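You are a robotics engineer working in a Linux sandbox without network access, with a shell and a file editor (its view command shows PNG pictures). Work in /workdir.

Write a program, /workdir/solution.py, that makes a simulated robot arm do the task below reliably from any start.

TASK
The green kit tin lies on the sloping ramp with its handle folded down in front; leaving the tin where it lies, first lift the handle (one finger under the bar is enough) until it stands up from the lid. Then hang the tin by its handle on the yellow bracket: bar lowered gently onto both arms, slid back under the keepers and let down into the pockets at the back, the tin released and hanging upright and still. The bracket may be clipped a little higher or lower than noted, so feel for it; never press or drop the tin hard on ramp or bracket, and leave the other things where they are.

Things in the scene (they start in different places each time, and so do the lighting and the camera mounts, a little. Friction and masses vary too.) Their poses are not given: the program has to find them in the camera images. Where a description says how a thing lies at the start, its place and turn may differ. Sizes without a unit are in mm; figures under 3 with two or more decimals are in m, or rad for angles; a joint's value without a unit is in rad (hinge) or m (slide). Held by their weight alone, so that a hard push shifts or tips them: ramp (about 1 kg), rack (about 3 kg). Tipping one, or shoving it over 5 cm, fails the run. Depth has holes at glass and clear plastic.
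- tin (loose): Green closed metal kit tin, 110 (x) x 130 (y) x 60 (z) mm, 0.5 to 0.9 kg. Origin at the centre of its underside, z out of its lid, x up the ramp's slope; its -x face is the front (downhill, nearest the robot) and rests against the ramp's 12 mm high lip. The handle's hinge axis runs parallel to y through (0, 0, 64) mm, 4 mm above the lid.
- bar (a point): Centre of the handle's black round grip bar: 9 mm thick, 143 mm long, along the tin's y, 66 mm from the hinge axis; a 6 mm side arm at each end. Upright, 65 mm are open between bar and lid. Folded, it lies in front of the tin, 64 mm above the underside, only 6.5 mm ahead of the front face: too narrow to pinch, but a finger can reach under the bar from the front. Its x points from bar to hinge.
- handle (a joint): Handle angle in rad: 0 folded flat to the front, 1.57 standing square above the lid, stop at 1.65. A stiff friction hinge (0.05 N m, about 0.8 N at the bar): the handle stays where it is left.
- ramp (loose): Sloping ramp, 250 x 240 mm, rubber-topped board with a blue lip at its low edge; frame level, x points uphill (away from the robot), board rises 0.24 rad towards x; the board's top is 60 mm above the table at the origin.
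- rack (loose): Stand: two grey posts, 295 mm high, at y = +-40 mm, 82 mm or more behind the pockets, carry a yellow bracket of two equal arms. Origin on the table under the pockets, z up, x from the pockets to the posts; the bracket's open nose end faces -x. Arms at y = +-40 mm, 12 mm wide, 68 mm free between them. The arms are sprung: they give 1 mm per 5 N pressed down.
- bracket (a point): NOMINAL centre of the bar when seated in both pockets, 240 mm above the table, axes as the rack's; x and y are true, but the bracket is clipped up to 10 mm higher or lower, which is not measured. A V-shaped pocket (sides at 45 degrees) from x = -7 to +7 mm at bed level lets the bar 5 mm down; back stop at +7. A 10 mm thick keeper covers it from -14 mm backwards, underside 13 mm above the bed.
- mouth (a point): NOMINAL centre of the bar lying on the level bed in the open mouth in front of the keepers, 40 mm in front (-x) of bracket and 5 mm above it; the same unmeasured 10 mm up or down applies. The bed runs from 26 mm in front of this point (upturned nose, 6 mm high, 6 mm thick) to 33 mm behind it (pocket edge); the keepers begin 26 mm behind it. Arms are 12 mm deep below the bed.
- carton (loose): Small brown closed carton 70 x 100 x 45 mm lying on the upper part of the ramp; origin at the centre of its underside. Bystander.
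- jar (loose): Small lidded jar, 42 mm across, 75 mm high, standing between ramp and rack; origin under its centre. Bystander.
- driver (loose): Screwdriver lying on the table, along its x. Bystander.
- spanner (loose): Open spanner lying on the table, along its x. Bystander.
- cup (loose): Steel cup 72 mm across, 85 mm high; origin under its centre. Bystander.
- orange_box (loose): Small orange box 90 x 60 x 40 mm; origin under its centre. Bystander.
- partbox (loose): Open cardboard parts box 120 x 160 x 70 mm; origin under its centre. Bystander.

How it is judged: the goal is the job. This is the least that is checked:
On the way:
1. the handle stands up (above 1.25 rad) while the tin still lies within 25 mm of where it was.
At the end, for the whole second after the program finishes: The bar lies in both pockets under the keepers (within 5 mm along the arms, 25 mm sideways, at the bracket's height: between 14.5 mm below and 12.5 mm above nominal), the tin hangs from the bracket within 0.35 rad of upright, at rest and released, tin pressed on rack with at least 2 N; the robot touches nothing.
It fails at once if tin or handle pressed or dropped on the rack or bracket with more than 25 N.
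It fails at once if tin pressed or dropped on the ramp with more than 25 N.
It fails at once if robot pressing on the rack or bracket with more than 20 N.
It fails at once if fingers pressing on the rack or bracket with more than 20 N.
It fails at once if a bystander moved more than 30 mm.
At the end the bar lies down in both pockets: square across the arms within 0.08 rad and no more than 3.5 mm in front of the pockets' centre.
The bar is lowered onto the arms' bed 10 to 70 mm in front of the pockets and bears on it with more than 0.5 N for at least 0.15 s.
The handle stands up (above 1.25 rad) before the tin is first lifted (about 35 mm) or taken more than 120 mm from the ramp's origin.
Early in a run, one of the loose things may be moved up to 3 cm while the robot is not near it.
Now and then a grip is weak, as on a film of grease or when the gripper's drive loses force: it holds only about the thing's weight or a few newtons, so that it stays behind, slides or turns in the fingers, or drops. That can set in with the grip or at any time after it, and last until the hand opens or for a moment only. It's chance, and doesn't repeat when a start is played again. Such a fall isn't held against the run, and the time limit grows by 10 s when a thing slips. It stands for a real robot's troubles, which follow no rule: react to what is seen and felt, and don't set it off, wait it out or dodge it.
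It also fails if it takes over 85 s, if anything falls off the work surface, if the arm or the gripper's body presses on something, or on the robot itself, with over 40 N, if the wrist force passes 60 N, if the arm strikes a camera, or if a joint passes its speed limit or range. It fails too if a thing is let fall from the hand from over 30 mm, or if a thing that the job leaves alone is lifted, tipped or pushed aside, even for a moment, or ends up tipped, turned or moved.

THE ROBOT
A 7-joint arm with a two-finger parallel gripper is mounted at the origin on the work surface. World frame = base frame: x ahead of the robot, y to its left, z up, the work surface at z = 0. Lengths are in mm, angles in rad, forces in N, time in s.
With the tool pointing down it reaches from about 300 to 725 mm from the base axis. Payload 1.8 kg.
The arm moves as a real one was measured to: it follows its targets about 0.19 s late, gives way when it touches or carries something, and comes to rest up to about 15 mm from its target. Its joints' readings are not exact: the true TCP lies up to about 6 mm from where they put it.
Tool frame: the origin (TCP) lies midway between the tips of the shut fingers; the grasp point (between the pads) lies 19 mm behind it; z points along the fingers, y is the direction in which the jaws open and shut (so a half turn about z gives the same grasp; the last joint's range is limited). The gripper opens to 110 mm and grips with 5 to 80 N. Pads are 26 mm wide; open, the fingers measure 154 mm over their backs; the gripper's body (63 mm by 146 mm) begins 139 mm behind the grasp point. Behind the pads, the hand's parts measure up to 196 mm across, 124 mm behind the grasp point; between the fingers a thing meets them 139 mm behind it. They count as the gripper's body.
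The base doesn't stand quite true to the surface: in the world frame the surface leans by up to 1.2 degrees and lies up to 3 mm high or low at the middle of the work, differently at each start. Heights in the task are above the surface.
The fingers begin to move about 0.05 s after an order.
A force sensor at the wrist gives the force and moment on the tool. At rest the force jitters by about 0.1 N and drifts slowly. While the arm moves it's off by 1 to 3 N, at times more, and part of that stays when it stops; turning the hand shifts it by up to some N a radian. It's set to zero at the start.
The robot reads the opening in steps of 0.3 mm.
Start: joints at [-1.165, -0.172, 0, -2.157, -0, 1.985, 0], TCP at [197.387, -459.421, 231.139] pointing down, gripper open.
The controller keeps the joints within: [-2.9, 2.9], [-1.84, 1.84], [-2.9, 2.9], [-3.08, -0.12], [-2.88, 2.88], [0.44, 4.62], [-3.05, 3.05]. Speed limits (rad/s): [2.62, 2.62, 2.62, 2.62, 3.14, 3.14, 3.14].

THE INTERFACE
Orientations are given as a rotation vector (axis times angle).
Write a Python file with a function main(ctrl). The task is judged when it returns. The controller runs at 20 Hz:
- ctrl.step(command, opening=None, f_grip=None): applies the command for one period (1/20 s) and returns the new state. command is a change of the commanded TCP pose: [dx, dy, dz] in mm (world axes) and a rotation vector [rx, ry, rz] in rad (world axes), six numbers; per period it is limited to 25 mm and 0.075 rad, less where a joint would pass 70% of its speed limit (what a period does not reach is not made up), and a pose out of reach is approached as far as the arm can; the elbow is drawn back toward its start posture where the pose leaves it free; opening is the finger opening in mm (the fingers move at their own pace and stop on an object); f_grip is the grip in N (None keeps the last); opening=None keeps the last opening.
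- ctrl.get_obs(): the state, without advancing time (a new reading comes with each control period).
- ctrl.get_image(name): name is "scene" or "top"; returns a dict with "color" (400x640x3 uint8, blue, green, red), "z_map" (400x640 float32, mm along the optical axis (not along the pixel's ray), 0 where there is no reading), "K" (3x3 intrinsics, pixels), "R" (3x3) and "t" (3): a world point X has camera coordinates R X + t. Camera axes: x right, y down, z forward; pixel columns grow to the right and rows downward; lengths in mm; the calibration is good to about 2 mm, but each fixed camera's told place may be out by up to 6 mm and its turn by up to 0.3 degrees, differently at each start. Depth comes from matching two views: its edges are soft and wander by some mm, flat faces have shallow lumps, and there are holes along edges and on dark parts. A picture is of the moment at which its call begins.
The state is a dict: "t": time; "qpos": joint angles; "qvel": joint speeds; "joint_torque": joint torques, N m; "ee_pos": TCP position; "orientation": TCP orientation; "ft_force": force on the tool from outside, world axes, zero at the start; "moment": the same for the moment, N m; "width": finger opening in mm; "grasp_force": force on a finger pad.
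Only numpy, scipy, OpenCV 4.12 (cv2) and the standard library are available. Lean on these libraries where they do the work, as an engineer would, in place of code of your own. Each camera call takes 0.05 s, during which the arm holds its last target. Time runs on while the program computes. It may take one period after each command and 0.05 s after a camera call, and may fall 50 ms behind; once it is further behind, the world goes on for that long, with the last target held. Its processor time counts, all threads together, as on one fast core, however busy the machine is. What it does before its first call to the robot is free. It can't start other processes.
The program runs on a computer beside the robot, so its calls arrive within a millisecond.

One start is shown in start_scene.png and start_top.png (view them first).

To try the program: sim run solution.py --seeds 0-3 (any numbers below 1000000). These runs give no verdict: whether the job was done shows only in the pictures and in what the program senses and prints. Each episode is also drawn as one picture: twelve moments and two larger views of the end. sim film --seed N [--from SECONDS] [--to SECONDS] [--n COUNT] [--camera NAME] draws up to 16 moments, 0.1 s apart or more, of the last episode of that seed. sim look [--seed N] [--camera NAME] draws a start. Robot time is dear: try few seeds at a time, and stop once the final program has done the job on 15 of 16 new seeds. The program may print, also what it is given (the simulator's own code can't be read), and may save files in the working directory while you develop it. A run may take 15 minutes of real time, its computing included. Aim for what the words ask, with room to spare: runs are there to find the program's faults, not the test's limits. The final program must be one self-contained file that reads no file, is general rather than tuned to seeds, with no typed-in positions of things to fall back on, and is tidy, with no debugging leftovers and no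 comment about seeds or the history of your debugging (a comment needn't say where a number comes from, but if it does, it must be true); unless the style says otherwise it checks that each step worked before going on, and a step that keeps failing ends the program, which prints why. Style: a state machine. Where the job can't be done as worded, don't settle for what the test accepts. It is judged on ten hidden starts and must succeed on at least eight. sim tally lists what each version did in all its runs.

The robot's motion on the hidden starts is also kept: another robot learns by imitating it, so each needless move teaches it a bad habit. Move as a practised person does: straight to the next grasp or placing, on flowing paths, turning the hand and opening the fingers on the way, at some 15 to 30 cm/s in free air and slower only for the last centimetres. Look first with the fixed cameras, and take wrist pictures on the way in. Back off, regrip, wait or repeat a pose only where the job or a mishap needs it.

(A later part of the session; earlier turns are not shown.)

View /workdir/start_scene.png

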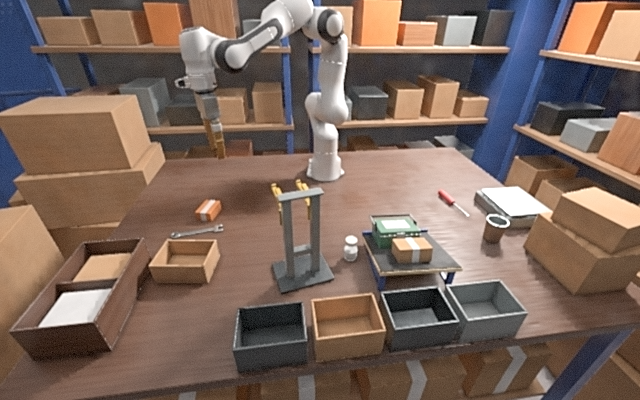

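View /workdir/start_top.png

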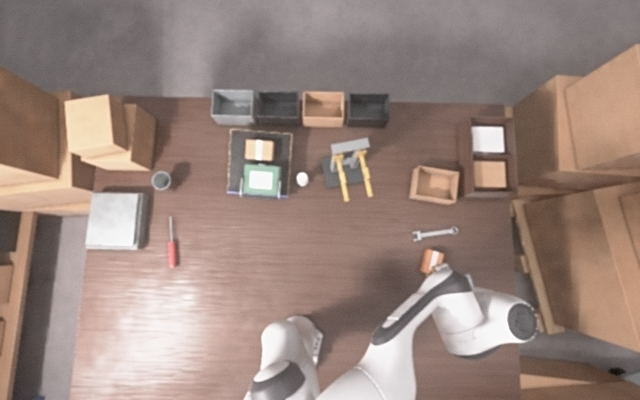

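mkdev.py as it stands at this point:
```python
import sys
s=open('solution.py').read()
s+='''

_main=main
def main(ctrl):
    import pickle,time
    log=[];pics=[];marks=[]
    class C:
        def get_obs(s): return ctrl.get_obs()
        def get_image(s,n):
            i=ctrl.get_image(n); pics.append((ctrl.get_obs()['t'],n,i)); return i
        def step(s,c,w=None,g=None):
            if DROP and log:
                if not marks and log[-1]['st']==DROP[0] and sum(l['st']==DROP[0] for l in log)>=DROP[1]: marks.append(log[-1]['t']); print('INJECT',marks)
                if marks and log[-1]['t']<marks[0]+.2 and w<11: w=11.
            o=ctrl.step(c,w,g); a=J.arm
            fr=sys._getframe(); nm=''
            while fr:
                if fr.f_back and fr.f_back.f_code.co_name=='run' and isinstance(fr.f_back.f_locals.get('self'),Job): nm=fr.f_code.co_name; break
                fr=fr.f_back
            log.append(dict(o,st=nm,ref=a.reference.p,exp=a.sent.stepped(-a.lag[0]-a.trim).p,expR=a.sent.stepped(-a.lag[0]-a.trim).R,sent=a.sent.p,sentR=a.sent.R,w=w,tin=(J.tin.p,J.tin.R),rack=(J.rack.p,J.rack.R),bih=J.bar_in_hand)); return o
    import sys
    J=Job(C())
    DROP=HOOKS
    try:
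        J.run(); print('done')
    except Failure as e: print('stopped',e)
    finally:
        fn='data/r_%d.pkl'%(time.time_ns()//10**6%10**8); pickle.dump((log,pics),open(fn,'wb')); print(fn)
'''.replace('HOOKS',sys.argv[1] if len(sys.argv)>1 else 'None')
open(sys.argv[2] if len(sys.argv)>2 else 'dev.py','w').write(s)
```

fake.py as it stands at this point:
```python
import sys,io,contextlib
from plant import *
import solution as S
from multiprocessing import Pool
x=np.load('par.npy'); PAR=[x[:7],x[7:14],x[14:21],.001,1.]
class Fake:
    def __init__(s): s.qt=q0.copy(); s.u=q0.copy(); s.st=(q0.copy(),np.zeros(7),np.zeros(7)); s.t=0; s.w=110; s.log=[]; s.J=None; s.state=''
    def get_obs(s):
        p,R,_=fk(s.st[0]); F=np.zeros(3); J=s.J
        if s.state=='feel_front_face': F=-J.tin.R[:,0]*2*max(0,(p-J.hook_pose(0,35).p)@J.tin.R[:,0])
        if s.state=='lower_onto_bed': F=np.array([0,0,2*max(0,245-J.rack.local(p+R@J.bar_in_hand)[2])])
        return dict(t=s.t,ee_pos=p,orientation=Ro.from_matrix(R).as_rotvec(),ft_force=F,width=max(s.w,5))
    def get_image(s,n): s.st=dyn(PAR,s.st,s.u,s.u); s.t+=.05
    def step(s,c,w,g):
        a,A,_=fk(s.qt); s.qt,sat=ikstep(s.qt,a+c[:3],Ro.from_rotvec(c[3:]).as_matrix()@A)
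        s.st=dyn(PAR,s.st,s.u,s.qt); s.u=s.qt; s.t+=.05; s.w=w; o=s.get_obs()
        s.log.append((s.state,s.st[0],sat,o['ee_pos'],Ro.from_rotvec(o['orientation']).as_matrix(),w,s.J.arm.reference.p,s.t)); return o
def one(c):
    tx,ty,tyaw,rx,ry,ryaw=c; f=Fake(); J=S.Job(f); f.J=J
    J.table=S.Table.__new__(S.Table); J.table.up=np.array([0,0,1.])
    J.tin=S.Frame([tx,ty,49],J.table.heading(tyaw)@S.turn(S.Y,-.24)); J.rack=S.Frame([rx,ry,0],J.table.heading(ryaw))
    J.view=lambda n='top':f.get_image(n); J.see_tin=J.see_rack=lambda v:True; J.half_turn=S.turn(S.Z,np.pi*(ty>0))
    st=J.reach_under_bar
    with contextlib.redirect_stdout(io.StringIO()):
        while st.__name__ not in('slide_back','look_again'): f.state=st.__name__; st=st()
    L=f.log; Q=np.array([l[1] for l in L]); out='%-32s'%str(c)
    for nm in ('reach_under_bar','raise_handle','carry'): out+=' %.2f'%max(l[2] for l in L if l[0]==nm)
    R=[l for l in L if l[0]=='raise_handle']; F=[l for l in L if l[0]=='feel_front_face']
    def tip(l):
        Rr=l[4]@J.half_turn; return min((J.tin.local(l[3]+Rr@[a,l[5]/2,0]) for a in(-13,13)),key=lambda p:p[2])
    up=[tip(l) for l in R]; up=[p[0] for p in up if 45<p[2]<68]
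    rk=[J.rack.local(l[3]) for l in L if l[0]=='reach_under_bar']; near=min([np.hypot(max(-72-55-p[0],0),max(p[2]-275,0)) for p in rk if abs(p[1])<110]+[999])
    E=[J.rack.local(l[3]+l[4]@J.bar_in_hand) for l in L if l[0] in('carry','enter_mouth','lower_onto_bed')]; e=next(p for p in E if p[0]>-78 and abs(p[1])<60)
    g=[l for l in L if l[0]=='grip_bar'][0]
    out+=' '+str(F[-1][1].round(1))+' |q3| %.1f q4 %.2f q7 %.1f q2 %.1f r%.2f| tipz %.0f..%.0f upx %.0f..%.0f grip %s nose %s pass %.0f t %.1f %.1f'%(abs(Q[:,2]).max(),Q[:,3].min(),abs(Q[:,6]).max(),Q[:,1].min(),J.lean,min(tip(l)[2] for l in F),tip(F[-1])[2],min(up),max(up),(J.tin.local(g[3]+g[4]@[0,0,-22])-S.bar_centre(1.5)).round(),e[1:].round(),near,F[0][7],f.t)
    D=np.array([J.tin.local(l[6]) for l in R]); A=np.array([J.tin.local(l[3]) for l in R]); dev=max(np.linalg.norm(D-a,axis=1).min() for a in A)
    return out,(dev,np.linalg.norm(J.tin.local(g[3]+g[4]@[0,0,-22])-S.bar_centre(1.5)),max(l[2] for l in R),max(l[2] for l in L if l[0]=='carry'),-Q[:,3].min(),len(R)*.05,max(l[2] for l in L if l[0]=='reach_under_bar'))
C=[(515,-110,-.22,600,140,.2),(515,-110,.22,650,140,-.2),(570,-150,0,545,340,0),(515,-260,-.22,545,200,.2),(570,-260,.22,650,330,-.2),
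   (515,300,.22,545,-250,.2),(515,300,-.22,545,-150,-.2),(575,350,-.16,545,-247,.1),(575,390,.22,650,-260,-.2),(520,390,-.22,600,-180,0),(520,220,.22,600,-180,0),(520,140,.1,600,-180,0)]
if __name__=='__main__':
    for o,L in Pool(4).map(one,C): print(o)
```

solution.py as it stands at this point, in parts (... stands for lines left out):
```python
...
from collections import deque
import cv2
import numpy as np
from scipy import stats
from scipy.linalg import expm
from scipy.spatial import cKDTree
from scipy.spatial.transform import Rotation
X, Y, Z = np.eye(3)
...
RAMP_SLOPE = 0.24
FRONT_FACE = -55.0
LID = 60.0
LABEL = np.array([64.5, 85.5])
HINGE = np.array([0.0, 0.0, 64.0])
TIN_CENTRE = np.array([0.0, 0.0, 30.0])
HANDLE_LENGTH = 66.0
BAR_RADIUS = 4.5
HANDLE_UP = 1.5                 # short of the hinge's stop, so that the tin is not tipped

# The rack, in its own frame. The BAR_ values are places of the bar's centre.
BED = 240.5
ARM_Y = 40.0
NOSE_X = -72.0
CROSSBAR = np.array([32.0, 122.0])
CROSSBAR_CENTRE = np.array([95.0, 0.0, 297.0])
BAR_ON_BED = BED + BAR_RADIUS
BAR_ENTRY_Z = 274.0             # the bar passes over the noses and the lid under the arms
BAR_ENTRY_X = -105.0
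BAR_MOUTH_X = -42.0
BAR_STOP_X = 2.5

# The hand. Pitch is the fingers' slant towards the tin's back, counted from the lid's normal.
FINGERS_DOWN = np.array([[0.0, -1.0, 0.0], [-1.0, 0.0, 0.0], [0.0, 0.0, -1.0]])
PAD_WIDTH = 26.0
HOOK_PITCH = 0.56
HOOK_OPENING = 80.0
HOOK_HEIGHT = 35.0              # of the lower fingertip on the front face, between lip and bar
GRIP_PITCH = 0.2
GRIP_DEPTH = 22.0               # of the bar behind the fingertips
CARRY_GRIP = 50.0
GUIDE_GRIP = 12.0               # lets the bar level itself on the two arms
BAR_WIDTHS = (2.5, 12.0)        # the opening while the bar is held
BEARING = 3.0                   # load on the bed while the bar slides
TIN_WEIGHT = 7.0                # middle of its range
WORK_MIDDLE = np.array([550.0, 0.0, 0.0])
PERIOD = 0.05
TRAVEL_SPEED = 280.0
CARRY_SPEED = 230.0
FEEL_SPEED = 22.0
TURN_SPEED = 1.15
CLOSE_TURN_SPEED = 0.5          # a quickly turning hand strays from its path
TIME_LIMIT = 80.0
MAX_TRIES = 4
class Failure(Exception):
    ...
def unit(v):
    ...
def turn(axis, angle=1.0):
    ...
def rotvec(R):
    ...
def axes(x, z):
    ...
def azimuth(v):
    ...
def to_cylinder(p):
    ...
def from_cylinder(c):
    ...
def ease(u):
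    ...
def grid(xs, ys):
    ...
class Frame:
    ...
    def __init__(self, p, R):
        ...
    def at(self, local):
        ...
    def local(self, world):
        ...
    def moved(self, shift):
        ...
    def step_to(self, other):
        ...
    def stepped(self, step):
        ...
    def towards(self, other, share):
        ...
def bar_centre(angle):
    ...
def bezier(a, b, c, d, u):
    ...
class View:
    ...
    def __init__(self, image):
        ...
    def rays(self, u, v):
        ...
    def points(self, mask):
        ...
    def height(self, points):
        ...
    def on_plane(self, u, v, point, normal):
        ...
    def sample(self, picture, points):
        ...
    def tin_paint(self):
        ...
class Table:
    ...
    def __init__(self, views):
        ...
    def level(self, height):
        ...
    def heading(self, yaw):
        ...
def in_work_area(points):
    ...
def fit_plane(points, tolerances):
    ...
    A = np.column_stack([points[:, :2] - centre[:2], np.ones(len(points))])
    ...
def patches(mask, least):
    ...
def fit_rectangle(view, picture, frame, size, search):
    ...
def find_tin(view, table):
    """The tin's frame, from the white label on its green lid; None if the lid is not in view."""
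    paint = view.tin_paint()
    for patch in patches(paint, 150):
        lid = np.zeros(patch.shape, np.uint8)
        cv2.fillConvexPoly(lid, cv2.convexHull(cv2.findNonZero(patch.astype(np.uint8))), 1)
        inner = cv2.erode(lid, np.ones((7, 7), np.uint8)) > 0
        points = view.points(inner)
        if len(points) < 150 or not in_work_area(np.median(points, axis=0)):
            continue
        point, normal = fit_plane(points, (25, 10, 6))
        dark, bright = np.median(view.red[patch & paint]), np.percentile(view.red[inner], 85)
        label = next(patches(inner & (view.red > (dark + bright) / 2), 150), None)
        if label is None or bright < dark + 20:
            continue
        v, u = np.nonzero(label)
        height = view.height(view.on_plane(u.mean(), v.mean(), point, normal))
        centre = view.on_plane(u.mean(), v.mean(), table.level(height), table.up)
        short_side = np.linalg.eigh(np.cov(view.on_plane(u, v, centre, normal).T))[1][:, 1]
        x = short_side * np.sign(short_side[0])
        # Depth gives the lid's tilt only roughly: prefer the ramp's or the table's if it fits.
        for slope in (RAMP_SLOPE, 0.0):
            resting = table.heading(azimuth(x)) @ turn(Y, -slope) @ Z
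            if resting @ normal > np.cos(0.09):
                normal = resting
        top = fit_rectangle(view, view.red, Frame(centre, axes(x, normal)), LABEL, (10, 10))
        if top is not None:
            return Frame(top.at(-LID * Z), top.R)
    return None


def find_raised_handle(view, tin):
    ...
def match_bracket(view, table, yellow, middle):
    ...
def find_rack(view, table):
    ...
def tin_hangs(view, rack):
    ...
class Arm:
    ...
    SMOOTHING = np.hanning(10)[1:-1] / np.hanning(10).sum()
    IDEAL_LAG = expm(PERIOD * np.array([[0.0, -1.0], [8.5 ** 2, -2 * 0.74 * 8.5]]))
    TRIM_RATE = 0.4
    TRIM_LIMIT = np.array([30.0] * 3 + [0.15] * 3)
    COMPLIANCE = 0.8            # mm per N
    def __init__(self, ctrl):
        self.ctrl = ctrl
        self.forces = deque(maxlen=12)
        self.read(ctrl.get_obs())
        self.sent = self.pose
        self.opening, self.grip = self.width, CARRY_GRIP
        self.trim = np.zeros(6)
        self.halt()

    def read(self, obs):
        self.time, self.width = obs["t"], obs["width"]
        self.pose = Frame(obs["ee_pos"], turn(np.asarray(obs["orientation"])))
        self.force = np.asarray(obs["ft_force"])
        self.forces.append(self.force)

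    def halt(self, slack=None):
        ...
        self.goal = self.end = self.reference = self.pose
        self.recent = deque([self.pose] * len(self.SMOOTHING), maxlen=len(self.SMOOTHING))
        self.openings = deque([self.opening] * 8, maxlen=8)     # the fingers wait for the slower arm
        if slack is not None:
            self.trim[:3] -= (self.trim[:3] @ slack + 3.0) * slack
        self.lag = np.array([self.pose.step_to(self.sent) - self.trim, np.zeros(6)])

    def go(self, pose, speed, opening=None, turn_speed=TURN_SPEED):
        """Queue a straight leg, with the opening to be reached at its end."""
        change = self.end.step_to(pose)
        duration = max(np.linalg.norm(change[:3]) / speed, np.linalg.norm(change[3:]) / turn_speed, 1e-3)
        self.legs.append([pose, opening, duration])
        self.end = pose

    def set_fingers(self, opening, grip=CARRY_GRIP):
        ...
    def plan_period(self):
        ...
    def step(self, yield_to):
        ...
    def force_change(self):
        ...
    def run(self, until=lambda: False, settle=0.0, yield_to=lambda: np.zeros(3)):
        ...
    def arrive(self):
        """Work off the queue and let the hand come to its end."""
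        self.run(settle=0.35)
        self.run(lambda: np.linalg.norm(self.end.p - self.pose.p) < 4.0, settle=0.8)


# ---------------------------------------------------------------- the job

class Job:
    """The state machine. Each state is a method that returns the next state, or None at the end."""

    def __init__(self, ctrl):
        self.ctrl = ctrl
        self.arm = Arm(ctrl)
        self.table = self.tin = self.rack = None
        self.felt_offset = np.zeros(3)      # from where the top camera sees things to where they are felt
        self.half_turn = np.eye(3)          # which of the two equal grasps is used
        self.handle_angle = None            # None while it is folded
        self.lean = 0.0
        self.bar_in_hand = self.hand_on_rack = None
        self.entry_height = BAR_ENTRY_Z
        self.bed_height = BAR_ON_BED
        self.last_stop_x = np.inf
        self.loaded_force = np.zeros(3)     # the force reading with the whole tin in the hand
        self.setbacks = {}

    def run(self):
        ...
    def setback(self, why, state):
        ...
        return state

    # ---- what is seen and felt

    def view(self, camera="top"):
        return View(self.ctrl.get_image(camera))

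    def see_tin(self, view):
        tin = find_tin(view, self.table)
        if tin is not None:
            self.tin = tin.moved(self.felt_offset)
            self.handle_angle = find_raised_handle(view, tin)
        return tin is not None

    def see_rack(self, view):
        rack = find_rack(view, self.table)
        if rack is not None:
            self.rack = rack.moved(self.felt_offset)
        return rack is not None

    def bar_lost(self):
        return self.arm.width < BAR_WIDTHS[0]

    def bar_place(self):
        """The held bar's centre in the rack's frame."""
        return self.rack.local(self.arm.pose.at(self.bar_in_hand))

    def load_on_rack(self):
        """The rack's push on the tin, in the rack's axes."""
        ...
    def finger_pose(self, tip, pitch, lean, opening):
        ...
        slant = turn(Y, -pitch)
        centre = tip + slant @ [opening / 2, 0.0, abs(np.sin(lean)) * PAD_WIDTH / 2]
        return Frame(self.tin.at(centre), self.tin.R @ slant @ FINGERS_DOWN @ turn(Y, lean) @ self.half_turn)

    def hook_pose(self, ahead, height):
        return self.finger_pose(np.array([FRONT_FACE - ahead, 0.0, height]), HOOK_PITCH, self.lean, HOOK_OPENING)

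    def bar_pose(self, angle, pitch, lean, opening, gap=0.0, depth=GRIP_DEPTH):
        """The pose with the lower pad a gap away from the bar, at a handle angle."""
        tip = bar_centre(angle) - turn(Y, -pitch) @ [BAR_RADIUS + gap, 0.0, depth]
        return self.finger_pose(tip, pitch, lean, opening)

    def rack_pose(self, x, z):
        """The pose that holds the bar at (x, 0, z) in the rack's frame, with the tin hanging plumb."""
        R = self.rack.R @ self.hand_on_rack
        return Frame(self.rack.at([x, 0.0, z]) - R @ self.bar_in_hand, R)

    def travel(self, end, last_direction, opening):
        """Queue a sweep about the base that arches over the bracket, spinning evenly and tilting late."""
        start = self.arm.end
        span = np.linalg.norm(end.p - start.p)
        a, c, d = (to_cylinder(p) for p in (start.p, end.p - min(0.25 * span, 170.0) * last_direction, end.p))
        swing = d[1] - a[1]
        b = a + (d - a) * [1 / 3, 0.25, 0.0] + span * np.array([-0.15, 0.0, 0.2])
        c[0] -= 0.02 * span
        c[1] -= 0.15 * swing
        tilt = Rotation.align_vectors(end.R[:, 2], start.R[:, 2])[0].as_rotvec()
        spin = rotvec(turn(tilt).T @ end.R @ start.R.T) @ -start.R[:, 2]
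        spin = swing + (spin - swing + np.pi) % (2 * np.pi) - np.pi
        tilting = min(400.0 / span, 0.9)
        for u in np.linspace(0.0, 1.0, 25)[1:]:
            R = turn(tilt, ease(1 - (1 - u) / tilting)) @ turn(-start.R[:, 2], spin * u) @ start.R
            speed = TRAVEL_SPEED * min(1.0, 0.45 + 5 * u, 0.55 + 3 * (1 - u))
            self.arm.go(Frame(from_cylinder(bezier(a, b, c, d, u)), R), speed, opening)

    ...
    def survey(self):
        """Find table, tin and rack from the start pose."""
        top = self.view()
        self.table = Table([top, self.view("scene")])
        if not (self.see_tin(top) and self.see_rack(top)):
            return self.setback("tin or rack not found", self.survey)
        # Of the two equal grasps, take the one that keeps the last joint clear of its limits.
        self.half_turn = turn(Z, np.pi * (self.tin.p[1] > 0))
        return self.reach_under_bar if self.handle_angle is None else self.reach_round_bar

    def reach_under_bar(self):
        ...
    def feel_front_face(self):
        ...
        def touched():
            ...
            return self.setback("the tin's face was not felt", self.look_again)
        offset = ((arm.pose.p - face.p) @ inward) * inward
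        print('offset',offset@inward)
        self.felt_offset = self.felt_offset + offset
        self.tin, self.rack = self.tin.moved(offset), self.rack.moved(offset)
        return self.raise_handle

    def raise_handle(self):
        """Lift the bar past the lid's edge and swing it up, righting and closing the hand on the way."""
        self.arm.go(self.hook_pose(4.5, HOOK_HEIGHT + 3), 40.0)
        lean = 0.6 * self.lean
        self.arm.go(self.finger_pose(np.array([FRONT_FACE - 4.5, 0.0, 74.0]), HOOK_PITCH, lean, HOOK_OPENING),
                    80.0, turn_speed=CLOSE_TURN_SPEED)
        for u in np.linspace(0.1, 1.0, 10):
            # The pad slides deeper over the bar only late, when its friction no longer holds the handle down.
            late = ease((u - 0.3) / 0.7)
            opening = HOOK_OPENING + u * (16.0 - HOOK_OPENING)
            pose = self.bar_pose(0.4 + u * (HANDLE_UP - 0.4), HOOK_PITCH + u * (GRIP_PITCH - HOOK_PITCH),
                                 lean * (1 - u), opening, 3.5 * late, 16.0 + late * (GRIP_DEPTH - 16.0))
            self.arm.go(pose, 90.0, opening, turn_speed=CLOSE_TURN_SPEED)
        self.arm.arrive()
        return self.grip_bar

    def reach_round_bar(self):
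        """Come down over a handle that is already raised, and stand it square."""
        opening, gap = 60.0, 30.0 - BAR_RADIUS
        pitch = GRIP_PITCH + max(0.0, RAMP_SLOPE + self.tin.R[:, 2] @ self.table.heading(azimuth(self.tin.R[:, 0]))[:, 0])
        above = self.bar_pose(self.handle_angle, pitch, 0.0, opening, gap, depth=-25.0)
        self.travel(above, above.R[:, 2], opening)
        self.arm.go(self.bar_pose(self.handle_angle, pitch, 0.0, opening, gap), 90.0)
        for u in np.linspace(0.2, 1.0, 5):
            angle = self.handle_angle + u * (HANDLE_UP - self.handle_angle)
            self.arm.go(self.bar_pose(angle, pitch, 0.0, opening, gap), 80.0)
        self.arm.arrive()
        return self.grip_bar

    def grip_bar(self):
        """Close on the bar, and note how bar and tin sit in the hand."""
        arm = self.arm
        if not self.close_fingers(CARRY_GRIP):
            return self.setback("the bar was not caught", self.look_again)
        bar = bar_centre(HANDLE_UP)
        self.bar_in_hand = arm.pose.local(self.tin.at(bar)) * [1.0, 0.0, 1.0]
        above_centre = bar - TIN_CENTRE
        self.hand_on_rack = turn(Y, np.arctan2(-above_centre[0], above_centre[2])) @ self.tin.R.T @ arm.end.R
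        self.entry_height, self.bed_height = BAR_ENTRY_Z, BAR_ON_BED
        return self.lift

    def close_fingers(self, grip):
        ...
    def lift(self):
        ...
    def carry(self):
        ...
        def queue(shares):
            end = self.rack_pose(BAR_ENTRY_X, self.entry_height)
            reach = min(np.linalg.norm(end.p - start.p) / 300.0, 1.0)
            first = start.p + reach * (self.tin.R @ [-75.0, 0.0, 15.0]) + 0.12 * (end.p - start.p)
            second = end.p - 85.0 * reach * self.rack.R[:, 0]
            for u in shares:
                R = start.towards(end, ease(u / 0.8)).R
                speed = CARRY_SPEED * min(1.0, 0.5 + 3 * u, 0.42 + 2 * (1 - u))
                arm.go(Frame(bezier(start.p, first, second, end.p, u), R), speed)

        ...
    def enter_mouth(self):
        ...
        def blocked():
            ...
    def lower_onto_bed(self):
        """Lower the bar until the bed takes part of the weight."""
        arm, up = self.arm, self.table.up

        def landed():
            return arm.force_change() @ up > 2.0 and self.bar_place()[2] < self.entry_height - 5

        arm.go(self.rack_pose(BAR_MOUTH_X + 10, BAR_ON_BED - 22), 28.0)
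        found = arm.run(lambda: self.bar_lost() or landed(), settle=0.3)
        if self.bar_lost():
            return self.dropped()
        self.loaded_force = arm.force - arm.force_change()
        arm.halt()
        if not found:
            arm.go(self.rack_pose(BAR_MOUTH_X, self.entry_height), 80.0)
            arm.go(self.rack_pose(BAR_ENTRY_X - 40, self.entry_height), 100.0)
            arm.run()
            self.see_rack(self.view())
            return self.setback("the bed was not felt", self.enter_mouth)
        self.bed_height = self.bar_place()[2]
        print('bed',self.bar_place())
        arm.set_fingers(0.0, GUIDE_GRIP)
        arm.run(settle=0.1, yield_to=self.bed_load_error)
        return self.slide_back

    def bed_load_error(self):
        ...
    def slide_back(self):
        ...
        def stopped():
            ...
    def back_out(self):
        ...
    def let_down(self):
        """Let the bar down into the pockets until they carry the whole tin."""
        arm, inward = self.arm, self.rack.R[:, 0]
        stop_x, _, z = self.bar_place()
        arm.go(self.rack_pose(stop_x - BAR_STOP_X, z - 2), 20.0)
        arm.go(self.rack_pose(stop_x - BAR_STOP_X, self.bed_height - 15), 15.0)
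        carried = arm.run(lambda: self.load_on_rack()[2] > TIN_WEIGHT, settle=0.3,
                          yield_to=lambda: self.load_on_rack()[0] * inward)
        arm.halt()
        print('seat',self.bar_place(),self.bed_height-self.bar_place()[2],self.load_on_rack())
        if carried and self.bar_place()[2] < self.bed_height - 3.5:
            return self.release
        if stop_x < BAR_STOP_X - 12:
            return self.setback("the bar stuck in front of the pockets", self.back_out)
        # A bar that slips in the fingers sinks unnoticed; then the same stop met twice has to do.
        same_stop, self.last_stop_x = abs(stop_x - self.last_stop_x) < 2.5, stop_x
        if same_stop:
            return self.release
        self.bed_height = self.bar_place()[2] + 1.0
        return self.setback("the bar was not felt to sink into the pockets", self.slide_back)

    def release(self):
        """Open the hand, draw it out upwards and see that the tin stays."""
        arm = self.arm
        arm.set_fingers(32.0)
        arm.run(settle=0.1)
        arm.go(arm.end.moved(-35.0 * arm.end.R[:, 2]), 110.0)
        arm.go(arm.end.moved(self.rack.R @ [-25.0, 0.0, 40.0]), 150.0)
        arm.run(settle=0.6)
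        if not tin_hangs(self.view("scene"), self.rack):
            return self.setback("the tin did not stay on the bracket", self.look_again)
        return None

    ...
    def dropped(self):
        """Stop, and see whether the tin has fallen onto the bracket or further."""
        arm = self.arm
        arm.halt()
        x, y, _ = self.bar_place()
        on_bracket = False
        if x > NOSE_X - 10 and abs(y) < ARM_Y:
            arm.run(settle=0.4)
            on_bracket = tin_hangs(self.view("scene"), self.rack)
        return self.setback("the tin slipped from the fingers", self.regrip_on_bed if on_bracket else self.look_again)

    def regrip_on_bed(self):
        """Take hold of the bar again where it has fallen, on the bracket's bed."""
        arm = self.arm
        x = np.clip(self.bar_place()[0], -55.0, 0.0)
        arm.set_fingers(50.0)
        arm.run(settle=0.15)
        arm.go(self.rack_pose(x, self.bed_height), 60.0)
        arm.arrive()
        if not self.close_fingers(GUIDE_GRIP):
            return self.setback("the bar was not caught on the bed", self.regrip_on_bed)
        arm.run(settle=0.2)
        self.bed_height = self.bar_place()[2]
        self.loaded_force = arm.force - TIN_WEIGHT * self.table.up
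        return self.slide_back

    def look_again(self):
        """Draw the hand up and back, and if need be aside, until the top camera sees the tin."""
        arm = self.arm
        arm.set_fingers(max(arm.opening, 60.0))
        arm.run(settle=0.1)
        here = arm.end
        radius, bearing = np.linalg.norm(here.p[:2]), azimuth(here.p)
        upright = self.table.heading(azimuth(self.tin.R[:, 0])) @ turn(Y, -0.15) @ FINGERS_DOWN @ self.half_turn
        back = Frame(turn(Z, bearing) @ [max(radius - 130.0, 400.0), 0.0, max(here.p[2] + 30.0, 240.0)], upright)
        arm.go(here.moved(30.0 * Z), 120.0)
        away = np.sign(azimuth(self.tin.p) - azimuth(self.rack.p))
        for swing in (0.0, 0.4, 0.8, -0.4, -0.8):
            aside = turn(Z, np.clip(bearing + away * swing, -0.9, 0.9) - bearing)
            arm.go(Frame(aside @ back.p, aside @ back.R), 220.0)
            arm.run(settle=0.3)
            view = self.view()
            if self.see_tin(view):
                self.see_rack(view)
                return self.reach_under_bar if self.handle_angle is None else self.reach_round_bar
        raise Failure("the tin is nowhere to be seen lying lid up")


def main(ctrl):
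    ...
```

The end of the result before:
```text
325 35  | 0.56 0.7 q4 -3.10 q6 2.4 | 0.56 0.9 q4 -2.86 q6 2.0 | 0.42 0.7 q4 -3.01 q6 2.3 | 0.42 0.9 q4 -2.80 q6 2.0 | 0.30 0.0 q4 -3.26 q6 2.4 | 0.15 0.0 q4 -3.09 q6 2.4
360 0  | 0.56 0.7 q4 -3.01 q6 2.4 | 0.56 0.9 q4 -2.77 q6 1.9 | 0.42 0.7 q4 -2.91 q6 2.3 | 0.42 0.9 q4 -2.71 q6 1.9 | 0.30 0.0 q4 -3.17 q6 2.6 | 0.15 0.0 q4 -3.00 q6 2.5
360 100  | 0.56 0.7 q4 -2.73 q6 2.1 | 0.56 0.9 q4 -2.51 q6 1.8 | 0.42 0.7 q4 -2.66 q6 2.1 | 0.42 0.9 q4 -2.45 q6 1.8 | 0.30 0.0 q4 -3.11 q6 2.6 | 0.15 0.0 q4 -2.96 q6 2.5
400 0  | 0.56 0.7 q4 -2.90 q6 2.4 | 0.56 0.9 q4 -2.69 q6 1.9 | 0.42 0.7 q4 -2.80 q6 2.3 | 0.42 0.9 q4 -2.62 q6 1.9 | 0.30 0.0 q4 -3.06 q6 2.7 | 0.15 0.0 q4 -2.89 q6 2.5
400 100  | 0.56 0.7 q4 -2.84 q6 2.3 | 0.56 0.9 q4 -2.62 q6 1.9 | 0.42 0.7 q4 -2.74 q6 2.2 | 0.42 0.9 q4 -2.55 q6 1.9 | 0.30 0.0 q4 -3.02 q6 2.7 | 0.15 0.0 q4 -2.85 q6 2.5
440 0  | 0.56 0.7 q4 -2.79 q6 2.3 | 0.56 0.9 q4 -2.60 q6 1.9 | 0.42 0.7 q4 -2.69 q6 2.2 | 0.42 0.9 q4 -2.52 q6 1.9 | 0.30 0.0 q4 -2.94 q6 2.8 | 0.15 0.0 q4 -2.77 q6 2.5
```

```bash
cd /workdir; python3 - <<'E'
s=open('solution.py').read()
def rep(a,b,n=1):
    global s
    assert s.count(a)>=1,a
    s=s.replace(a,b)
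rep("HANDLE_UP = 1.5                 #","HANDLE_UP = 1.54                #")
rep("np.cos(0.09)","np.cos(RAMP_SLOPE / 2)")
rep('''self.time, self.width = obs["t"], obs["width"]''','''self.time, self.width, self.last_joint = obs["t"], obs["width"], obs["qpos"][-1]''')
rep("        spin = swing + (spin - swing + np.pi) % (2 * np.pi) - np.pi\n","        neutral = swing + self.arm.last_joint      # the spin that would centre the last joint\n        spin = neutral + (spin - neutral + np.pi) % (2 * np.pi) - np.pi\n")
rep('''    def go(self, pose''','''    def coast(self):
        """Drop the queue and let the motion run out."""
        self.legs.clear()
        self.end = self.goal

    def go(self, pose''')
rep("HOOK_OPENING = 80.0\n","HOOK_OPENING = 80.0\nWIDE_HOOK_OPENING = 105.0       # after a mishap, when the handle may be half up\n")
a=s.index("class Job:"); head,s=s[:a],s[a:]
s=s.replace("HOOK_OPENING","self.hook_opening")
rep("        self.lean = 0.0\n","        self.lean, self.hook_opening = 0.0, HOOK_OPENING\n")
rep("self.felt_offset = np.zeros(3)      # from where the top camera sees things to where they are felt","self.felt_offset = None             # from where the top camera sees things to where they are felt")
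rep("tin.moved(self.felt_offset)","self.as_felt(tin)"); rep("rack.moved(self.felt_offset)","self.as_felt(rack)")
rep("    def see_tin(self","    def as_felt(self, seen):\n        return seen if self.felt_offset is None else seen.moved(self.felt_offset)\n\n    def see_tin(self")
rep('''    def bar_place(self):''','''    def bumped(self):
        return np.linalg.norm(self.arm.force_change()) > 12.0

    def bar_place(self):''')
rep('''    def bar_pose(''','''    def grip_pitch(self):
        """The usual pitch, or less where the tin lies so near the base that the elbow would run out."""
        slope = np.arcsin(self.tin.R[:, 0] @ self.table.up)
        return min(GRIP_PITCH, (to_cylinder(self.tin.p)[0] - 340.0) / 300.0 - slope)

    def bar_pose(''')
a=s.index("        # Of the two equal grasps");b=s.index("    def raise_handle")
s=s[:a]+'''        self.choose_grasp()
        return self.reach_under_bar if self.handle_angle is None else self.reach_round_bar

    def reach_under_bar(self):
        """Bring the open hand to the tin's front, one finger below the bar and one above the lid."""
        arm = self.arm
        # Near the base a slanted hand would crowd the elbow, so it also leans out along the bar.
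        side = np.sign(self.tin.p[1])
        sideways, radius = side * self.tin.p @ self.tin.R[:, 1], to_cylinder(self.tin.p)[0]
        self.lean = side * (np.clip((420.0 - sideways) / 400.0, 0.2, 0.7) + np.clip((440.0 - radius) / 400.0, 0.0, 0.2))
        self.choose_grasp()
        self.travel(self.hook_pose(65.0, 100.0), unit(self.tin.R @ [0.45, 0.0, -0.9]), self.hook_opening)
        if not arm.run(self.bumped):
            self.see_tin(self.view())       # it may have been moved since the survey
            arm.go(self.hook_pose(36.0, 48.0), 140.0)
            arm.go(self.hook_pose(26.0, HOOK_HEIGHT), 90.0)
            arm.go(self.hook_pose(14.0, HOOK_HEIGHT), 50.0)
            if not arm.run(self.bumped):
                return self.feel_front_face
        arm.halt()
        return self.setback("the hand met something on its way to the tin", self.look_again)

    def feel_front_face(self):
        """Slip the lower finger under the bar until its tip meets the tin."""
        arm, inward = self.arm, self.tin.R[:, 0]
        face = self.hook_pose(0.0, HOOK_HEIGHT)
        first_touch = self.felt_offset is None

        def touched():
            return (arm.pose.p - face.p) @ inward > -18.0 and arm.force_change() @ inward < -2.0

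        # A tin that has fallen onto the bare table slides away unfelt, but by then its place is known well.
        arm.go(self.hook_pose(-22.0 if first_touch else -4.0, HOOK_HEIGHT), FEEL_SPEED)
        found = arm.run(touched, settle=0.4)
        arm.halt(slack=inward)
        if first_touch and not found:
            arm.go(self.hook_pose(45.0, HOOK_HEIGHT + 10), 100.0)
            return self.setback("the tin's face was not felt", self.look_again)
        offset = ((arm.pose.p - face.p) @ inward) * inward
        print('offset',offset@inward)
        self.tin = self.tin.moved(offset)
        if first_touch:
            self.felt_offset, self.rack = offset, self.rack.moved(offset)
        return self.raise_handle

'''+s[b:]
rep('''    def travel(self''','''    def choose_grasp(self):
        """Of the two equal grasps, take the one that keeps the last joint clear of its limits."""
        self.half_turn = turn(Z, np.pi * (self.tin.p[1] > 0))

    def travel(self''')
rep("HOOK_PITCH + u * (GRIP_PITCH - HOOK_PITCH)","HOOK_PITCH + u * (self.grip_pitch() - HOOK_PITCH)")
a=s.index("        opening, gap = 60.0, 30.0");b=s.index("    def grip_bar")
s=s[:a]+'''        arm, pitch = self.arm, self.grip_pitch()
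        above = self.bar_pose(self.handle_angle, pitch, 0.0, 60.0, gap=25.0, depth=-25.0)
        self.travel(above, above.R[:, 2], 60.0)
        arm.go(self.bar_pose(self.handle_angle, pitch, 0.0, 60.0, gap=25.0), 80.0)
        if arm.run(self.bumped):
            arm.halt()
            return self.setback("the hand met something on its way to the bar", self.look_again)
        for u in np.linspace(0.2, 1.0, 5):
            angle, opening = self.handle_angle + u * (HANDLE_UP - self.handle_angle), 60.0 - 30.0 * u
            arm.go(self.bar_pose(angle, pitch, 0.0, opening, gap=opening / 2 - BAR_RADIUS), 80.0, opening)
        arm.arrive()
        return self.grip_bar

'''+s[b:]
rep("reach * (self.tin.R @ [-75.0, 0.0, 15.0])","reach * (self.tin.R @ [-60.0, 0.0, 15.0])")
rep("end.p - 85.0 * reach","end.p - 50.0 * reach")
rep("0.42 + 2 * (1 - u))","0.35 + 2 * (1 - u))")
rep("if carried and self.bar_place()[2] < self.bed_height - 3.5:","if carried and 3.5 < self.bed_height - self.bar_place()[2] < 10 and stop_x > BAR_STOP_X - 17:")
rep('''        arm.halt()
        x, y, _ = self.bar_place()
        on_bracket = False
        if x > NOSE_X - 10 and abs(y) < ARM_Y:
''','''        x, y, _ = self.bar_place()
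        on_bracket = False
        arm.coast()
        if x > NOSE_X - 10 and abs(y) < ARM_Y:
            arm.halt()
''')
rep("arm.go(self.rack_pose(x, self.bed_height), 60.0)","arm.go(self.rack_pose(x, BAR_ON_BED - 3), 60.0)")
rep('''        arm.run(settle=0.1, yield_to=self.bed_load_error)
        return''','''        if arm.run(self.bar_lost, settle=0.1, yield_to=self.bed_load_error):
            return self.dropped()
        return''')
rep('''        arm.set_fingers(max(arm.opening, 60.0))
''','''        self.hook_opening = WIDE_HOOK_OPENING
        arm.set_fingers(max(arm.opening, 60.0))
''')
rep("max(radius - 130.0, 400.0)","max(radius - 130.0, min(radius, 400.0))")
rep("            arm.run(settle=0.3)\n            view","            arm.run(settle=0.1)\n            view")
s=head+s
s=s.replace("BAR_ENTRY_X = -105.0","BAR_ENTRY_X = -108.0")
# the hand hangs plumb-relative to the tin
open('solution.py','w').write(s)
f=open('fake.py').read()
f=f.replace("(520,140,.1,600,-180,0)]","(535,280,-.27,472,-100,-.16),(469,221,.18,480,-130,0.2),(470,-110,0,480,130,-.2),(470,-110,-.25,480,330,.2)]")
open('fake.py','w').write(f)
E
OMP_NUM_THREADS=1 python3 fake.py | cut -c1-48,88-
```

```text
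multiprocessing.pool.RemoteTraceback: 
"""
Traceback (most recent call last):
  File "/workdir/fake.py", line 19, in one
    tx,ty,tyaw,rx,ry,ryaw=c; f=Fake(); J=S.Job(f); f.J=J
                                         ~~~~~^^^
  File "/workdir/solution.py", line 448, in __init__
    self.arm = Arm(ctrl)
               ~~~^^^^^^
  File "/workdir/solution.py", line 351, in __init__
    self.read(ctrl.get_obs())
    ~~~~~~~~~^^^^^^^^^^^^^^^^
  File "/workdir/solution.py", line 358, in read
    self.time, self.width, self.last_joint = obs["t"], obs["width"], obs["qpos"][-1]
                                                                     ~~~^^^^^^^^
KeyError: 'qpos'
"""

The above exception was the direct cause of the following exception:

Traceback (most recent call last):
  File "/workdir/fake.py", line 41, in <module>
    for o,L in Pool(4).map(one,C): print(o)
               ~~~~~~~~~~~^^^^^^^
KeyError: 'qpos'
```

```bash
cd /workdir; sed -i 's/return dict(t=s.t,/return dict(t=s.t,qpos=s.st[0],/' fake.py; OMP_NUM_THREADS=1 python3 fake.py | sed 's/\[[^]]*\] |q3|/q3/'
```

```text
(515, -110, -0.22, 600, 140, 0.2) 0.47 0.68 0.31 q3 0.6 q4 -2.92 q7 1.6 q2 -0.6 r-0.70| tipz 34..35 upx -59..-58 grip [5. 2. 2.] nose [  1. 274.] pass 999 t 2.8 11.3
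(515, -110, 0.22, 650, 140, -0.2) 0.39 0.46 0.53 q3 0.8 q4 -2.72 q7 2.1 q2 -0.6 r-0.50| tipz 34..35 upx -60..-59 grip [2. 1. 3.] nose [  1. 275.] pass 999 t 2.6 10.5
(570, -150, 0, 545, 340, 0)      0.43 0.61 0.26 q3 0.7 q4 -2.66 q7 2.3 q2 -0.6 r-0.68| tipz 34..35 upx -58..-58 grip [ 4. -2.  2.] nose [  1. 275.] pass 999 t 2.6 12.0
(515, -260, -0.22, 545, 200, 0.2) 0.50 0.59 0.25 q3 0.5 q4 -2.71 q7 1.7 q2 -0.7 r-0.70| tipz 34..35 upx -58..-58 grip [ 4. -2.  2.] nose [ -0. 273.] pass 999 t 2.3 11.6
(570, -260, 0.22, 650, 330, -0.2) 0.52 0.51 0.39 q3 0.8 q4 -2.54 q7 2.5 q2 -0.5 r-0.20| tipz 33..35 upx -60..-59 grip [ 4. -2.  2.] nose [  1. 275.] pass 999 t 2.3 11.9
(515, 300, 0.22, 545, -250, 0.2) 0.67 0.53 0.26 q3 1.8 q4 -2.75 q7 2.3 q2 -0.9 r0.60| tipz 35..35 upx -53..-50 grip [ 3.  3. -1.] nose [ -1. 275.] pass 43 t 4.3 13.5
(515, 300, -0.22, 545, -150, -0.2) 0.70 0.34 0.39 q3 1.8 q4 -2.64 q7 1.6 q2 -0.7 r0.20| tipz 35..35 upx -58..-55 grip [ 1.  2. -1.] nose [ -3. 272.] pass 21 t 4.4 12.8
(575, 350, -0.16, 545, -247, 0.1) 1.48 0.45 0.31 q3 1.3 q4 -2.61 q7 2.2 q2 -0.6 r0.20| tipz 29..34 upx -59..-58 grip [5. 1. 2.] nose [  1. 273.] pass 42 t 4.7 14.5
(575, 390, 0.22, 650, -260, -0.2) 0.80 0.54 0.60 q3 2.0 q4 -2.54 q7 1.8 q2 -0.8 r0.41| tipz 35..35 upx -55..-54 grip [5. 1. 2.] nose [ -1. 274.] pass 115 t 4.6 14.7
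(520, 390, -0.22, 600, -180, 0)  0.97 0.38 0.32 q3 1.1 q4 -2.56 q7 1.9 q2 -0.6 r0.20| tipz 29..33 upx -58..-58 grip [ 3. -2.  1.] nose [  0. 273.] pass 46 t 4.9 14.2
(520, 220, 0.22, 600, -180, 0)   0.64 0.62 0.23 q3 1.8 q4 -2.89 q7 1.9 q2 -1.0 r0.70| tipz 35..35 upx -53..-49 grip [4. 3. 0.] nose [ -1. 275.] pass 100 t 4.0 12.6
(535, 280, -0.27, 472, -100, -0.16) 0.75 0.35 0.42 q3 1.8 q4 -2.72 q7 1.6 q2 -0.8 r0.20| tipz 35..35 upx -58..-55 grip [1. 3. 0.] nose [ -4. 274.] pass 13 t 4.4 12.6
(469, 221, 0.18, 480, -130, 0.2) 0.59 0.55 0.33 q3 1.7 q4 -2.89 q7 2.1 q2 -1.1 r0.70| tipz 34..35 upx -53..-50 grip [4. 4. 0.] nose [ -1. 273.] pass 13 t 4.1 12.5
(470, -110, 0, 480, 130, -0.2)   0.38 0.46 0.37 q3 0.6 q4 -2.91 q7 2.0 q2 -1.0 r-0.70| tipz 34..35 upx -60..-59 grip [ 7. -0.  3.] nose [ -0. 273.] pass 999 t 2.6 11.3
(470, -110, -0.25, 480, 330, 0.2) 0.49 0.59 0.26 q3 0.6 q4 -3.05 q7 2.0 q2 -0.9 r-0.70| tipz 33..35 upx -59..-59 grip [4. 3. 1.] nose [ -1. 274.] pass 999 t 2.7 12.2
numpy/_core/fromnumeric.py:3860: RuntimeWarning: Mean of empty slice.
  return _methods._mean(a, axis=axis, dtype=dtype,
numpy/_core/_methods.py:144: RuntimeWarning: invalid value encountered in scalar divide
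  ret = ret.dtype.type(ret / rcount)
numpy/_core/fromnumeric.py:3860: RuntimeWarning: Mean of empty slice.
  return _methods._mean(a, axis=axis, dtype=dtype,
numpy/_core/fromnumeric.py:3860: RuntimeWarning: Mean of empty slice.
  return _methods._mean(a, axis=axis, dtype=dtype,
numpy/_core/_methods.py:144: RuntimeWarning: invalid value encountered in scalar divide
  ret = ret.dtype.type(ret / rcount)
numpy/_core/_methods.py:144: RuntimeWarning: invalid value encountered in scalar divide
  ret = ret.dtype.type(ret / rcount)
numpy/_core/fromnumeric.py:3860: RuntimeWarning: Mean of empty slice.
  return _methods._mean(a, axis=axis, dtype=dtype,
numpy/_core/_methods.py:144: RuntimeWarning: invalid value encountered in scalar divide
  ret = ret.dtype.type(ret / rcount)
```

```bash
cd /workdir; python3 - <<'E'
s=open('solution.py').read()
s=s.replace("self.forces = deque(maxlen=12)","self.forces = deque([np.zeros(3)] * 12, maxlen=12)")
s=s.replace("hook_pose(4.5,","hook_pose(5.5,").replace("FRONT_FACE - 4.5","FRONT_FACE - 5.5").replace("lean = 0.6 * self.lean","lean = 0.85 * self.lean")
open('solution.py','w').write(s)
f=open('fake.py').read()
a=f.index("    rk=[");b=f.index("    E=[")
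f=f[:a]+'''    pts=np.array([[a,sg*(40+t),-z] for a in(-13,13) for sg in(-1,1) for z,t in((0,0),(0,5),(40,14),(80,22),(140,45))])
    P=J.rack.local(np.concatenate([l[3]+pts@l[4].T for l in L if l[0] in('reach_under_bar','raise_handle')]))
    near=min(np.linalg.norm(np.maximum(np.maximum(np.array(lo)-P,P-np.array(hi)),0),axis=1).min() for lo,hi in(([-72,-46,215],[82,46,257]),([-14,-46,215],[25,46,274]),([80,-62,0],[112,62,298])))
'''+f[b:]
f=f.replace("C=[(515,-110,-.22,600,140,.2),(515,-110,.22,650,140,-.2),(570,-150,0,545,340,0),(515,-260,-.22,545,200,.2),(570,-260,.22,650,330,-.2),","C=[(470,200,-.25,450,-100,.2),(570,200,-.25,450,-100,-.2),(570,390,0,450,-290,.2),(470,240,0,450,-290,-.2),(570,300,0,450,-200,0),")
open('fake.py','w').write(f)
E
OMP_NUM_THREADS=1 python3 fake.py | sed 's/\[[^]]*\] |q3|/q3/'
```

```text
(470, 200, -0.25, 450, -100, 0.2) 0.56 0.55 0.44 q3 1.5 q4 -2.85 q7 2.0 q2 -1.0 r0.27| tipz 35..35 upx -59..-58 grip [ 1. -0. -1.] nose [ -2. 273.] pass 32 t 4.1 12.5
(570, 200, -0.25, 450, -100, -0.2) 0.65 0.43 0.31 q3 1.7 q4 -2.73 q7 1.5 q2 -0.9 r0.21| tipz 35..35 upx -58..-55 grip [ 1.  2. -1.] nose [ -4. 275.] pass 10 t 4.1 12.0
(570, 390, 0, 450, -290, 0.2)    1.28 0.41 0.65 q3 2.0 q4 -2.75 q7 2.5 q2 -0.8 r0.20| tipz 35..35 upx -59..-57 grip [4. 2. 2.] nose [  2. 273.] pass 46 t 4.8 15.2
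(470, 240, 0, 450, -290, -0.2)   0.57 0.53 0.32 q3 1.6 q4 -2.87 q7 2.0 q2 -1.0 r0.45| tipz 35..35 upx -57..-57 grip [ 1.  0. -1.] nose [ -0. 274.] pass 55 t 4.1 13.5
(570, 300, 0, 450, -200, 0)      0.69 0.58 0.51 q3 1.8 q4 -2.75 q7 2.1 q2 -0.8 r0.30| tipz 35..35 upx -58..-56 grip [5. 1. 2.] nose [ -2. 273.] pass 31 t 4.4 14.0
(515, 300, 0.22, 545, -250, 0.2) 0.67 0.51 0.27 q3 1.8 q4 -2.75 q7 2.3 q2 -0.9 r0.60| tipz 35..35 upx -57..-55 grip [ 2.  2. -1.] nose [ -1. 275.] pass 93 t 4.3 13.8
(515, 300, -0.22, 545, -150, -0.2) 0.70 0.32 0.39 q3 1.8 q4 -2.64 q7 1.6 q2 -0.7 r0.20| tipz 35..35 upx -59..-56 grip [-0.  2. -1.] nose [ -3. 272.] pass 56 t 4.4 13.0
(575, 350, -0.16, 545, -247, 0.1) 1.48 0.43 0.31 q3 1.3 q4 -2.61 q7 2.2 q2 -0.6 r0.20| tipz 29..34 upx -60..-58 grip [5. 1. 3.] nose [  1. 273.] pass 66 t 4.7 14.7
(575, 390, 0.22, 650, -260, -0.2) 0.80 0.50 0.61 q3 2.0 q4 -2.54 q7 1.8 q2 -0.8 r0.41| tipz 35..35 upx -58..-57 grip [4. 1. 2.] nose [ -1. 274.] pass 150 t 4.6 14.8
(520, 390, -0.22, 600, -180, 0)  0.97 0.36 0.32 q3 1.1 q4 -2.56 q7 1.9 q2 -0.6 r0.20| tipz 29..33 upx -59..-59 grip [ 2. -3. -1.] nose [  0. 273.] pass 86 t 4.9 14.3
(520, 220, 0.22, 600, -180, 0)   0.64 0.56 0.23 q3 1.8 q4 -2.89 q7 1.9 q2 -1.0 r0.70| tipz 35..35 upx -56..-54 grip [ 2.  3. -1.] nose [ -1. 275.] pass 135 t 4.0 12.7
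(535, 280, -0.27, 472, -100, -0.16) 0.75 0.33 0.41 q3 1.8 q4 -2.72 q7 1.6 q2 -0.8 r0.20| tipz 35..35 upx -59..-56 grip [1. 3. 1.] nose [ -4. 274.] pass 18 t 4.4 12.9
(469, 221, 0.18, 480, -130, 0.2) 0.59 0.53 0.32 q3 1.7 q4 -2.89 q7 2.1 q2 -1.1 r0.70| tipz 34..35 upx -56..-54 grip [ 1.  0. -2.] nose [ -1. 273.] pass 46 t 4.1 12.9
(470, -110, 0, 480, 130, -0.2)   0.38 0.42 0.38 q3 0.6 q4 -2.87 q7 2.0 q2 -1.0 r-0.70| tipz 34..35 upx -60..-59 grip [ 1. -0.  1.] nose [ -0. 273.] pass 162 t 2.6 10.9
(470, -110, -0.25, 480, 330, 0.2) 0.49 0.50 0.26 q3 0.6 q4 -3.03 q7 2.0 q2 -0.9 r-0.70| tipz 33..35 upx -59..-58 grip [7. 1. 3.] nose [ -1. 274.] pass 342 t 2.7 12.4
```

```bash
cd /workdir; python3 - <<'E'
s=open('solution.py').read()
a=s.index("        b = a + (d - a) * [1 / 3");b=s.index("        tilt = Rotation.align")
s=s[:a]+'''        b = a + (d - a) * [1 / 3, 0.25, 0.0] - [0.15 * span, 0.0, 0.0]
        c -= [0.02 * span, 0.15 * swing, 0.0]
        if min(a[1], d[1]) < azimuth(self.rack.p) < max(a[1], d[1]):
            b[2], c[2] = max(b[2], 400.0), max(c[2], 385.0)
'''+s[b:]
s=s.replace("that arches over the bracket, spinning evenly and tilting late.","spinning evenly and tilting late; it arches over the rack.").replace("about the base spinning","about the base, spinning")
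open('solution.py','w').write(s)
E
OMP_NUM_THREADS=1 python3 fake.py | sed 's/\[[^]]*\] |q3|/q3/'
python3 mkdev.py "('lift',9)" d1.py; python3 mkdev.py "('carry',32)" d2.py;  python3 mkdev.py "('lower_onto_bed',8)" d3.py
(sim run d1.py --seeds 10; sim run d2.py --seeds 11; sim run d3.py --seeds 12)
```

```text
(470, 200, -0.25, 450, -100, 0.2) 0.53 0.55 0.44 q3 1.5 q4 -2.85 q7 2.0 q2 -1.0 r0.27| tipz 35..35 upx -59..-58 grip [ 1. -0. -1.] nose [ -2. 273.] pass 73 t 4.3 12.7
(570, 200, -0.25, 450, -100, -0.2) 0.55 0.43 0.31 q3 1.7 q4 -2.73 q7 1.5 q2 -0.9 r0.21| tipz 35..35 upx -58..-55 grip [ 1.  2. -1.] nose [ -4. 275.] pass 62 t 4.3 12.2
(570, 390, 0, 450, -290, 0.2)    1.02 0.41 0.65 q3 2.0 q4 -2.75 q7 2.5 q2 -0.8 r0.20| tipz 35..35 upx -59..-57 grip [4. 2. 2.] nose [  2. 273.] pass 57 t 4.9 15.4
(470, 240, 0, 450, -290, -0.2)   0.55 0.53 0.32 q3 1.6 q4 -2.88 q7 2.0 q2 -1.0 r0.45| tipz 35..35 upx -57..-57 grip [ 1.  0. -1.] nose [ -0. 274.] pass 68 t 4.3 13.7
(570, 300, 0, 450, -200, 0)      0.59 0.56 0.51 q3 1.8 q4 -2.75 q7 2.1 q2 -0.8 r0.30| tipz 35..35 upx -58..-56 grip [5. 1. 2.] nose [ -2. 273.] pass 69 t 4.5 14.2
(515, 300, 0.22, 545, -250, 0.2) 0.62 0.51 0.27 q3 1.8 q4 -2.73 q7 2.3 q2 -0.9 r0.60| tipz 35..35 upx -56..-55 grip [ 3.  2. -1.] nose [ -1. 275.] pass 116 t 4.4 14.0
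(515, 300, -0.22, 545, -150, -0.2) 0.58 0.32 0.39 q3 1.8 q4 -2.64 q7 1.6 q2 -0.7 r0.20| tipz 35..35 upx -59..-56 grip [-0.  2. -1.] nose [ -3. 272.] pass 92 t 4.6 13.2
(575, 350, -0.16, 545, -247, 0.1) 1.95 0.43 0.31 q3 1.3 q4 -2.61 q7 2.2 q2 -0.6 r0.20| tipz 29..34 upx -60..-58 grip [5. 1. 3.] nose [  1. 273.] pass 92 t 4.8 14.9
(575, 390, 0.22, 650, -260, -0.2) 0.72 0.49 0.61 q3 2.0 q4 -2.51 q7 1.8 q2 -0.8 r0.41| tipz 35..35 upx -58..-57 grip [4. 1. 2.] nose [ -1. 274.] pass 163 t 4.8 14.9
(520, 390, -0.22, 600, -180, 0)  0.96 0.36 0.32 q3 1.1 q4 -2.56 q7 1.9 q2 -0.6 r0.20| tipz 29..33 upx -59..-59 grip [ 2. -3. -1.] nose [  0. 273.] pass 109 t 5.0 14.4
(520, 220, 0.22, 600, -180, 0)   0.61 0.56 0.23 q3 1.8 q4 -2.83 q7 1.9 q2 -1.1 r0.70| tipz 35..35 upx -56..-54 grip [ 2.  3. -1.] nose [ -1. 275.] pass 157 t 4.2 12.9
(535, 280, -0.27, 472, -100, -0.16) 0.62 0.33 0.41 q3 1.8 q4 -2.72 q7 1.6 q2 -0.8 r0.20| tipz 35..35 upx -59..-56 grip [1. 3. 0.] nose [ -4. 274.] pass 68 t 4.6 13.0
(469, 221, 0.18, 480, -130, 0.2) 0.58 0.53 0.32 q3 1.7 q4 -2.85 q7 2.1 q2 -1.2 r0.70| tipz 34..35 upx -56..-54 grip [ 1.  0. -2.] nose [ -1. 273.] pass 93 t 4.2 13.1
(470, -110, 0, 480, 130, -0.2)   0.38 0.42 0.38 q3 0.6 q4 -2.87 q7 2.0 q2 -1.0 r-0.70| tipz 34..35 upx -60..-59 grip [ 1. -0.  1.] nose [ -0. 273.] pass 162 t 2.5 10.8
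(470, -110, -0.25, 480, 330, 0.2) 0.43 0.50 0.26 q3 0.6 q4 -3.03 q7 2.0 q2 -0.9 r-0.70| tipz 33..35 upx -59..-58 grip [7. 1. 3.] nose [ -1. 274.] pass 342 t 2.6 12.3
seed 10: ran (18.15 s, 0.05 s of it while the program computed)
  peaks (forces smoothed over 0.04 s; joint_speed as a share of its limit): {'wrist_N': 10.62, 'joint_speed': 0.42}
  printed:
      0.0 s  survey
      0.0 s  reach_under_bar
      4.5 s  feel_front_face
    offset 3.2944450162059105
      5.8 s  raise_handle
      7.7 s  grip_bar
      7.9 s  lift
    INJECT [8.35]
      8.4 s  carry
     11.2 s  enter_mouth
     12.0 s  lower_onto_bed
    bed [-49.6790833    0.52343124 262.93220316]
     12.8 s  slide_back
    stop [ -1.8318322    1.17459328 257.57781934] True
     14.5 s  let_down
    seat [ -3.16470478  -0.42537973 255.79916816] 7.1330350021301 [-0.91681349  1.11133306  7.18086043]
     15.4 s  release
    done
    data/r_16742671.pkl
seed 10 drawn, picture: /workdir/pics/film_29_10.png
1 run
seed 11: ran (29.0 s, 0.1 s of it while the program computed)
  peaks (forces smoothed over 0.04 s; joint_speed as a share of its limit): {'wrist_N': 7.03, 'joint_speed': 0.48}
  printed:
      0.0 s  survey
      0.0 s  reach_under_bar
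      4.7 s  feel_front_face
    offset 9.6169434967502
      6.2 s  raise_handle
      8.7 s  grip_bar
      8.9 s  lift
      9.4 s  carry
    INJECT [11.1]
     11.4 s  setback: the tin slipped from the fingers
     11.4 s  look_again
     13.7 s  reach_under_bar
     15.9 s  feel_front_face
    offset 2.4103730046082186
     17.2 s  raise_handle
     20.1 s  grip_bar
     20.3 s  lift
     20.9 s  carry
     21.8 s  enter_mouth
     22.6 s  lower_onto_bed
    bed [-42.984806    -0.59775959 261.84526331]
     23.4 s  slide_back
    stop [ 2.18832284e+00 -1.39465434e-01  2.57594790e+02] True
     25.4 s  let_down
    seat [ 1.41338961e+00 -2.28244308e-01  2.56379113e+02] 5.4661501815962765 [-0.24874105 -0.25277832  7.11487455]
     26.2 s  release
    done
    data/r_16802796.pkl
seed 11 drawn, picture: /workdir/pics/film_30_11.png
1 run
seed 12: ran (19.07 s, 0.07 s of it while the program computed)
  peaks (forces smoothed over 0.04 s; joint_speed as a share of its limit): {'wrist_N': 8.25, 'joint_speed': 0.41}
  printed:
      0.0 s  survey
      0.0 s  reach_under_bar
      2.6 s  feel_front_face
    offset 1.7475684593549805
      3.7 s  raise_handle
      6.3 s  grip_bar
      6.6 s  lift
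      7.1 s  carry
      9.6 s  enter_mouth
     10.3 s  lower_onto_bed
    INJECT [10.7167]
    bed [-50.5152403    1.28385544 264.44441618]
     10.9 s  slide_back
     11.5 s  setback: the tin slipped from the fingers
     11.5 s  regrip_on_bed
     13.2 s  slide_back
    stop [  5.49782681  -0.78739153 239.26670218] True
     15.4 s  let_down
    seat [  2.78950999  -0.86054824 235.80390377] 4.9854493774873845 [-0.89566063 -0.12673488  7.13989393]
     16.4 s  release
    done
    data/r_16842639.pkl
seed 12 drawn, picture: /workdir/pics/film_31_12.png
1 run
```

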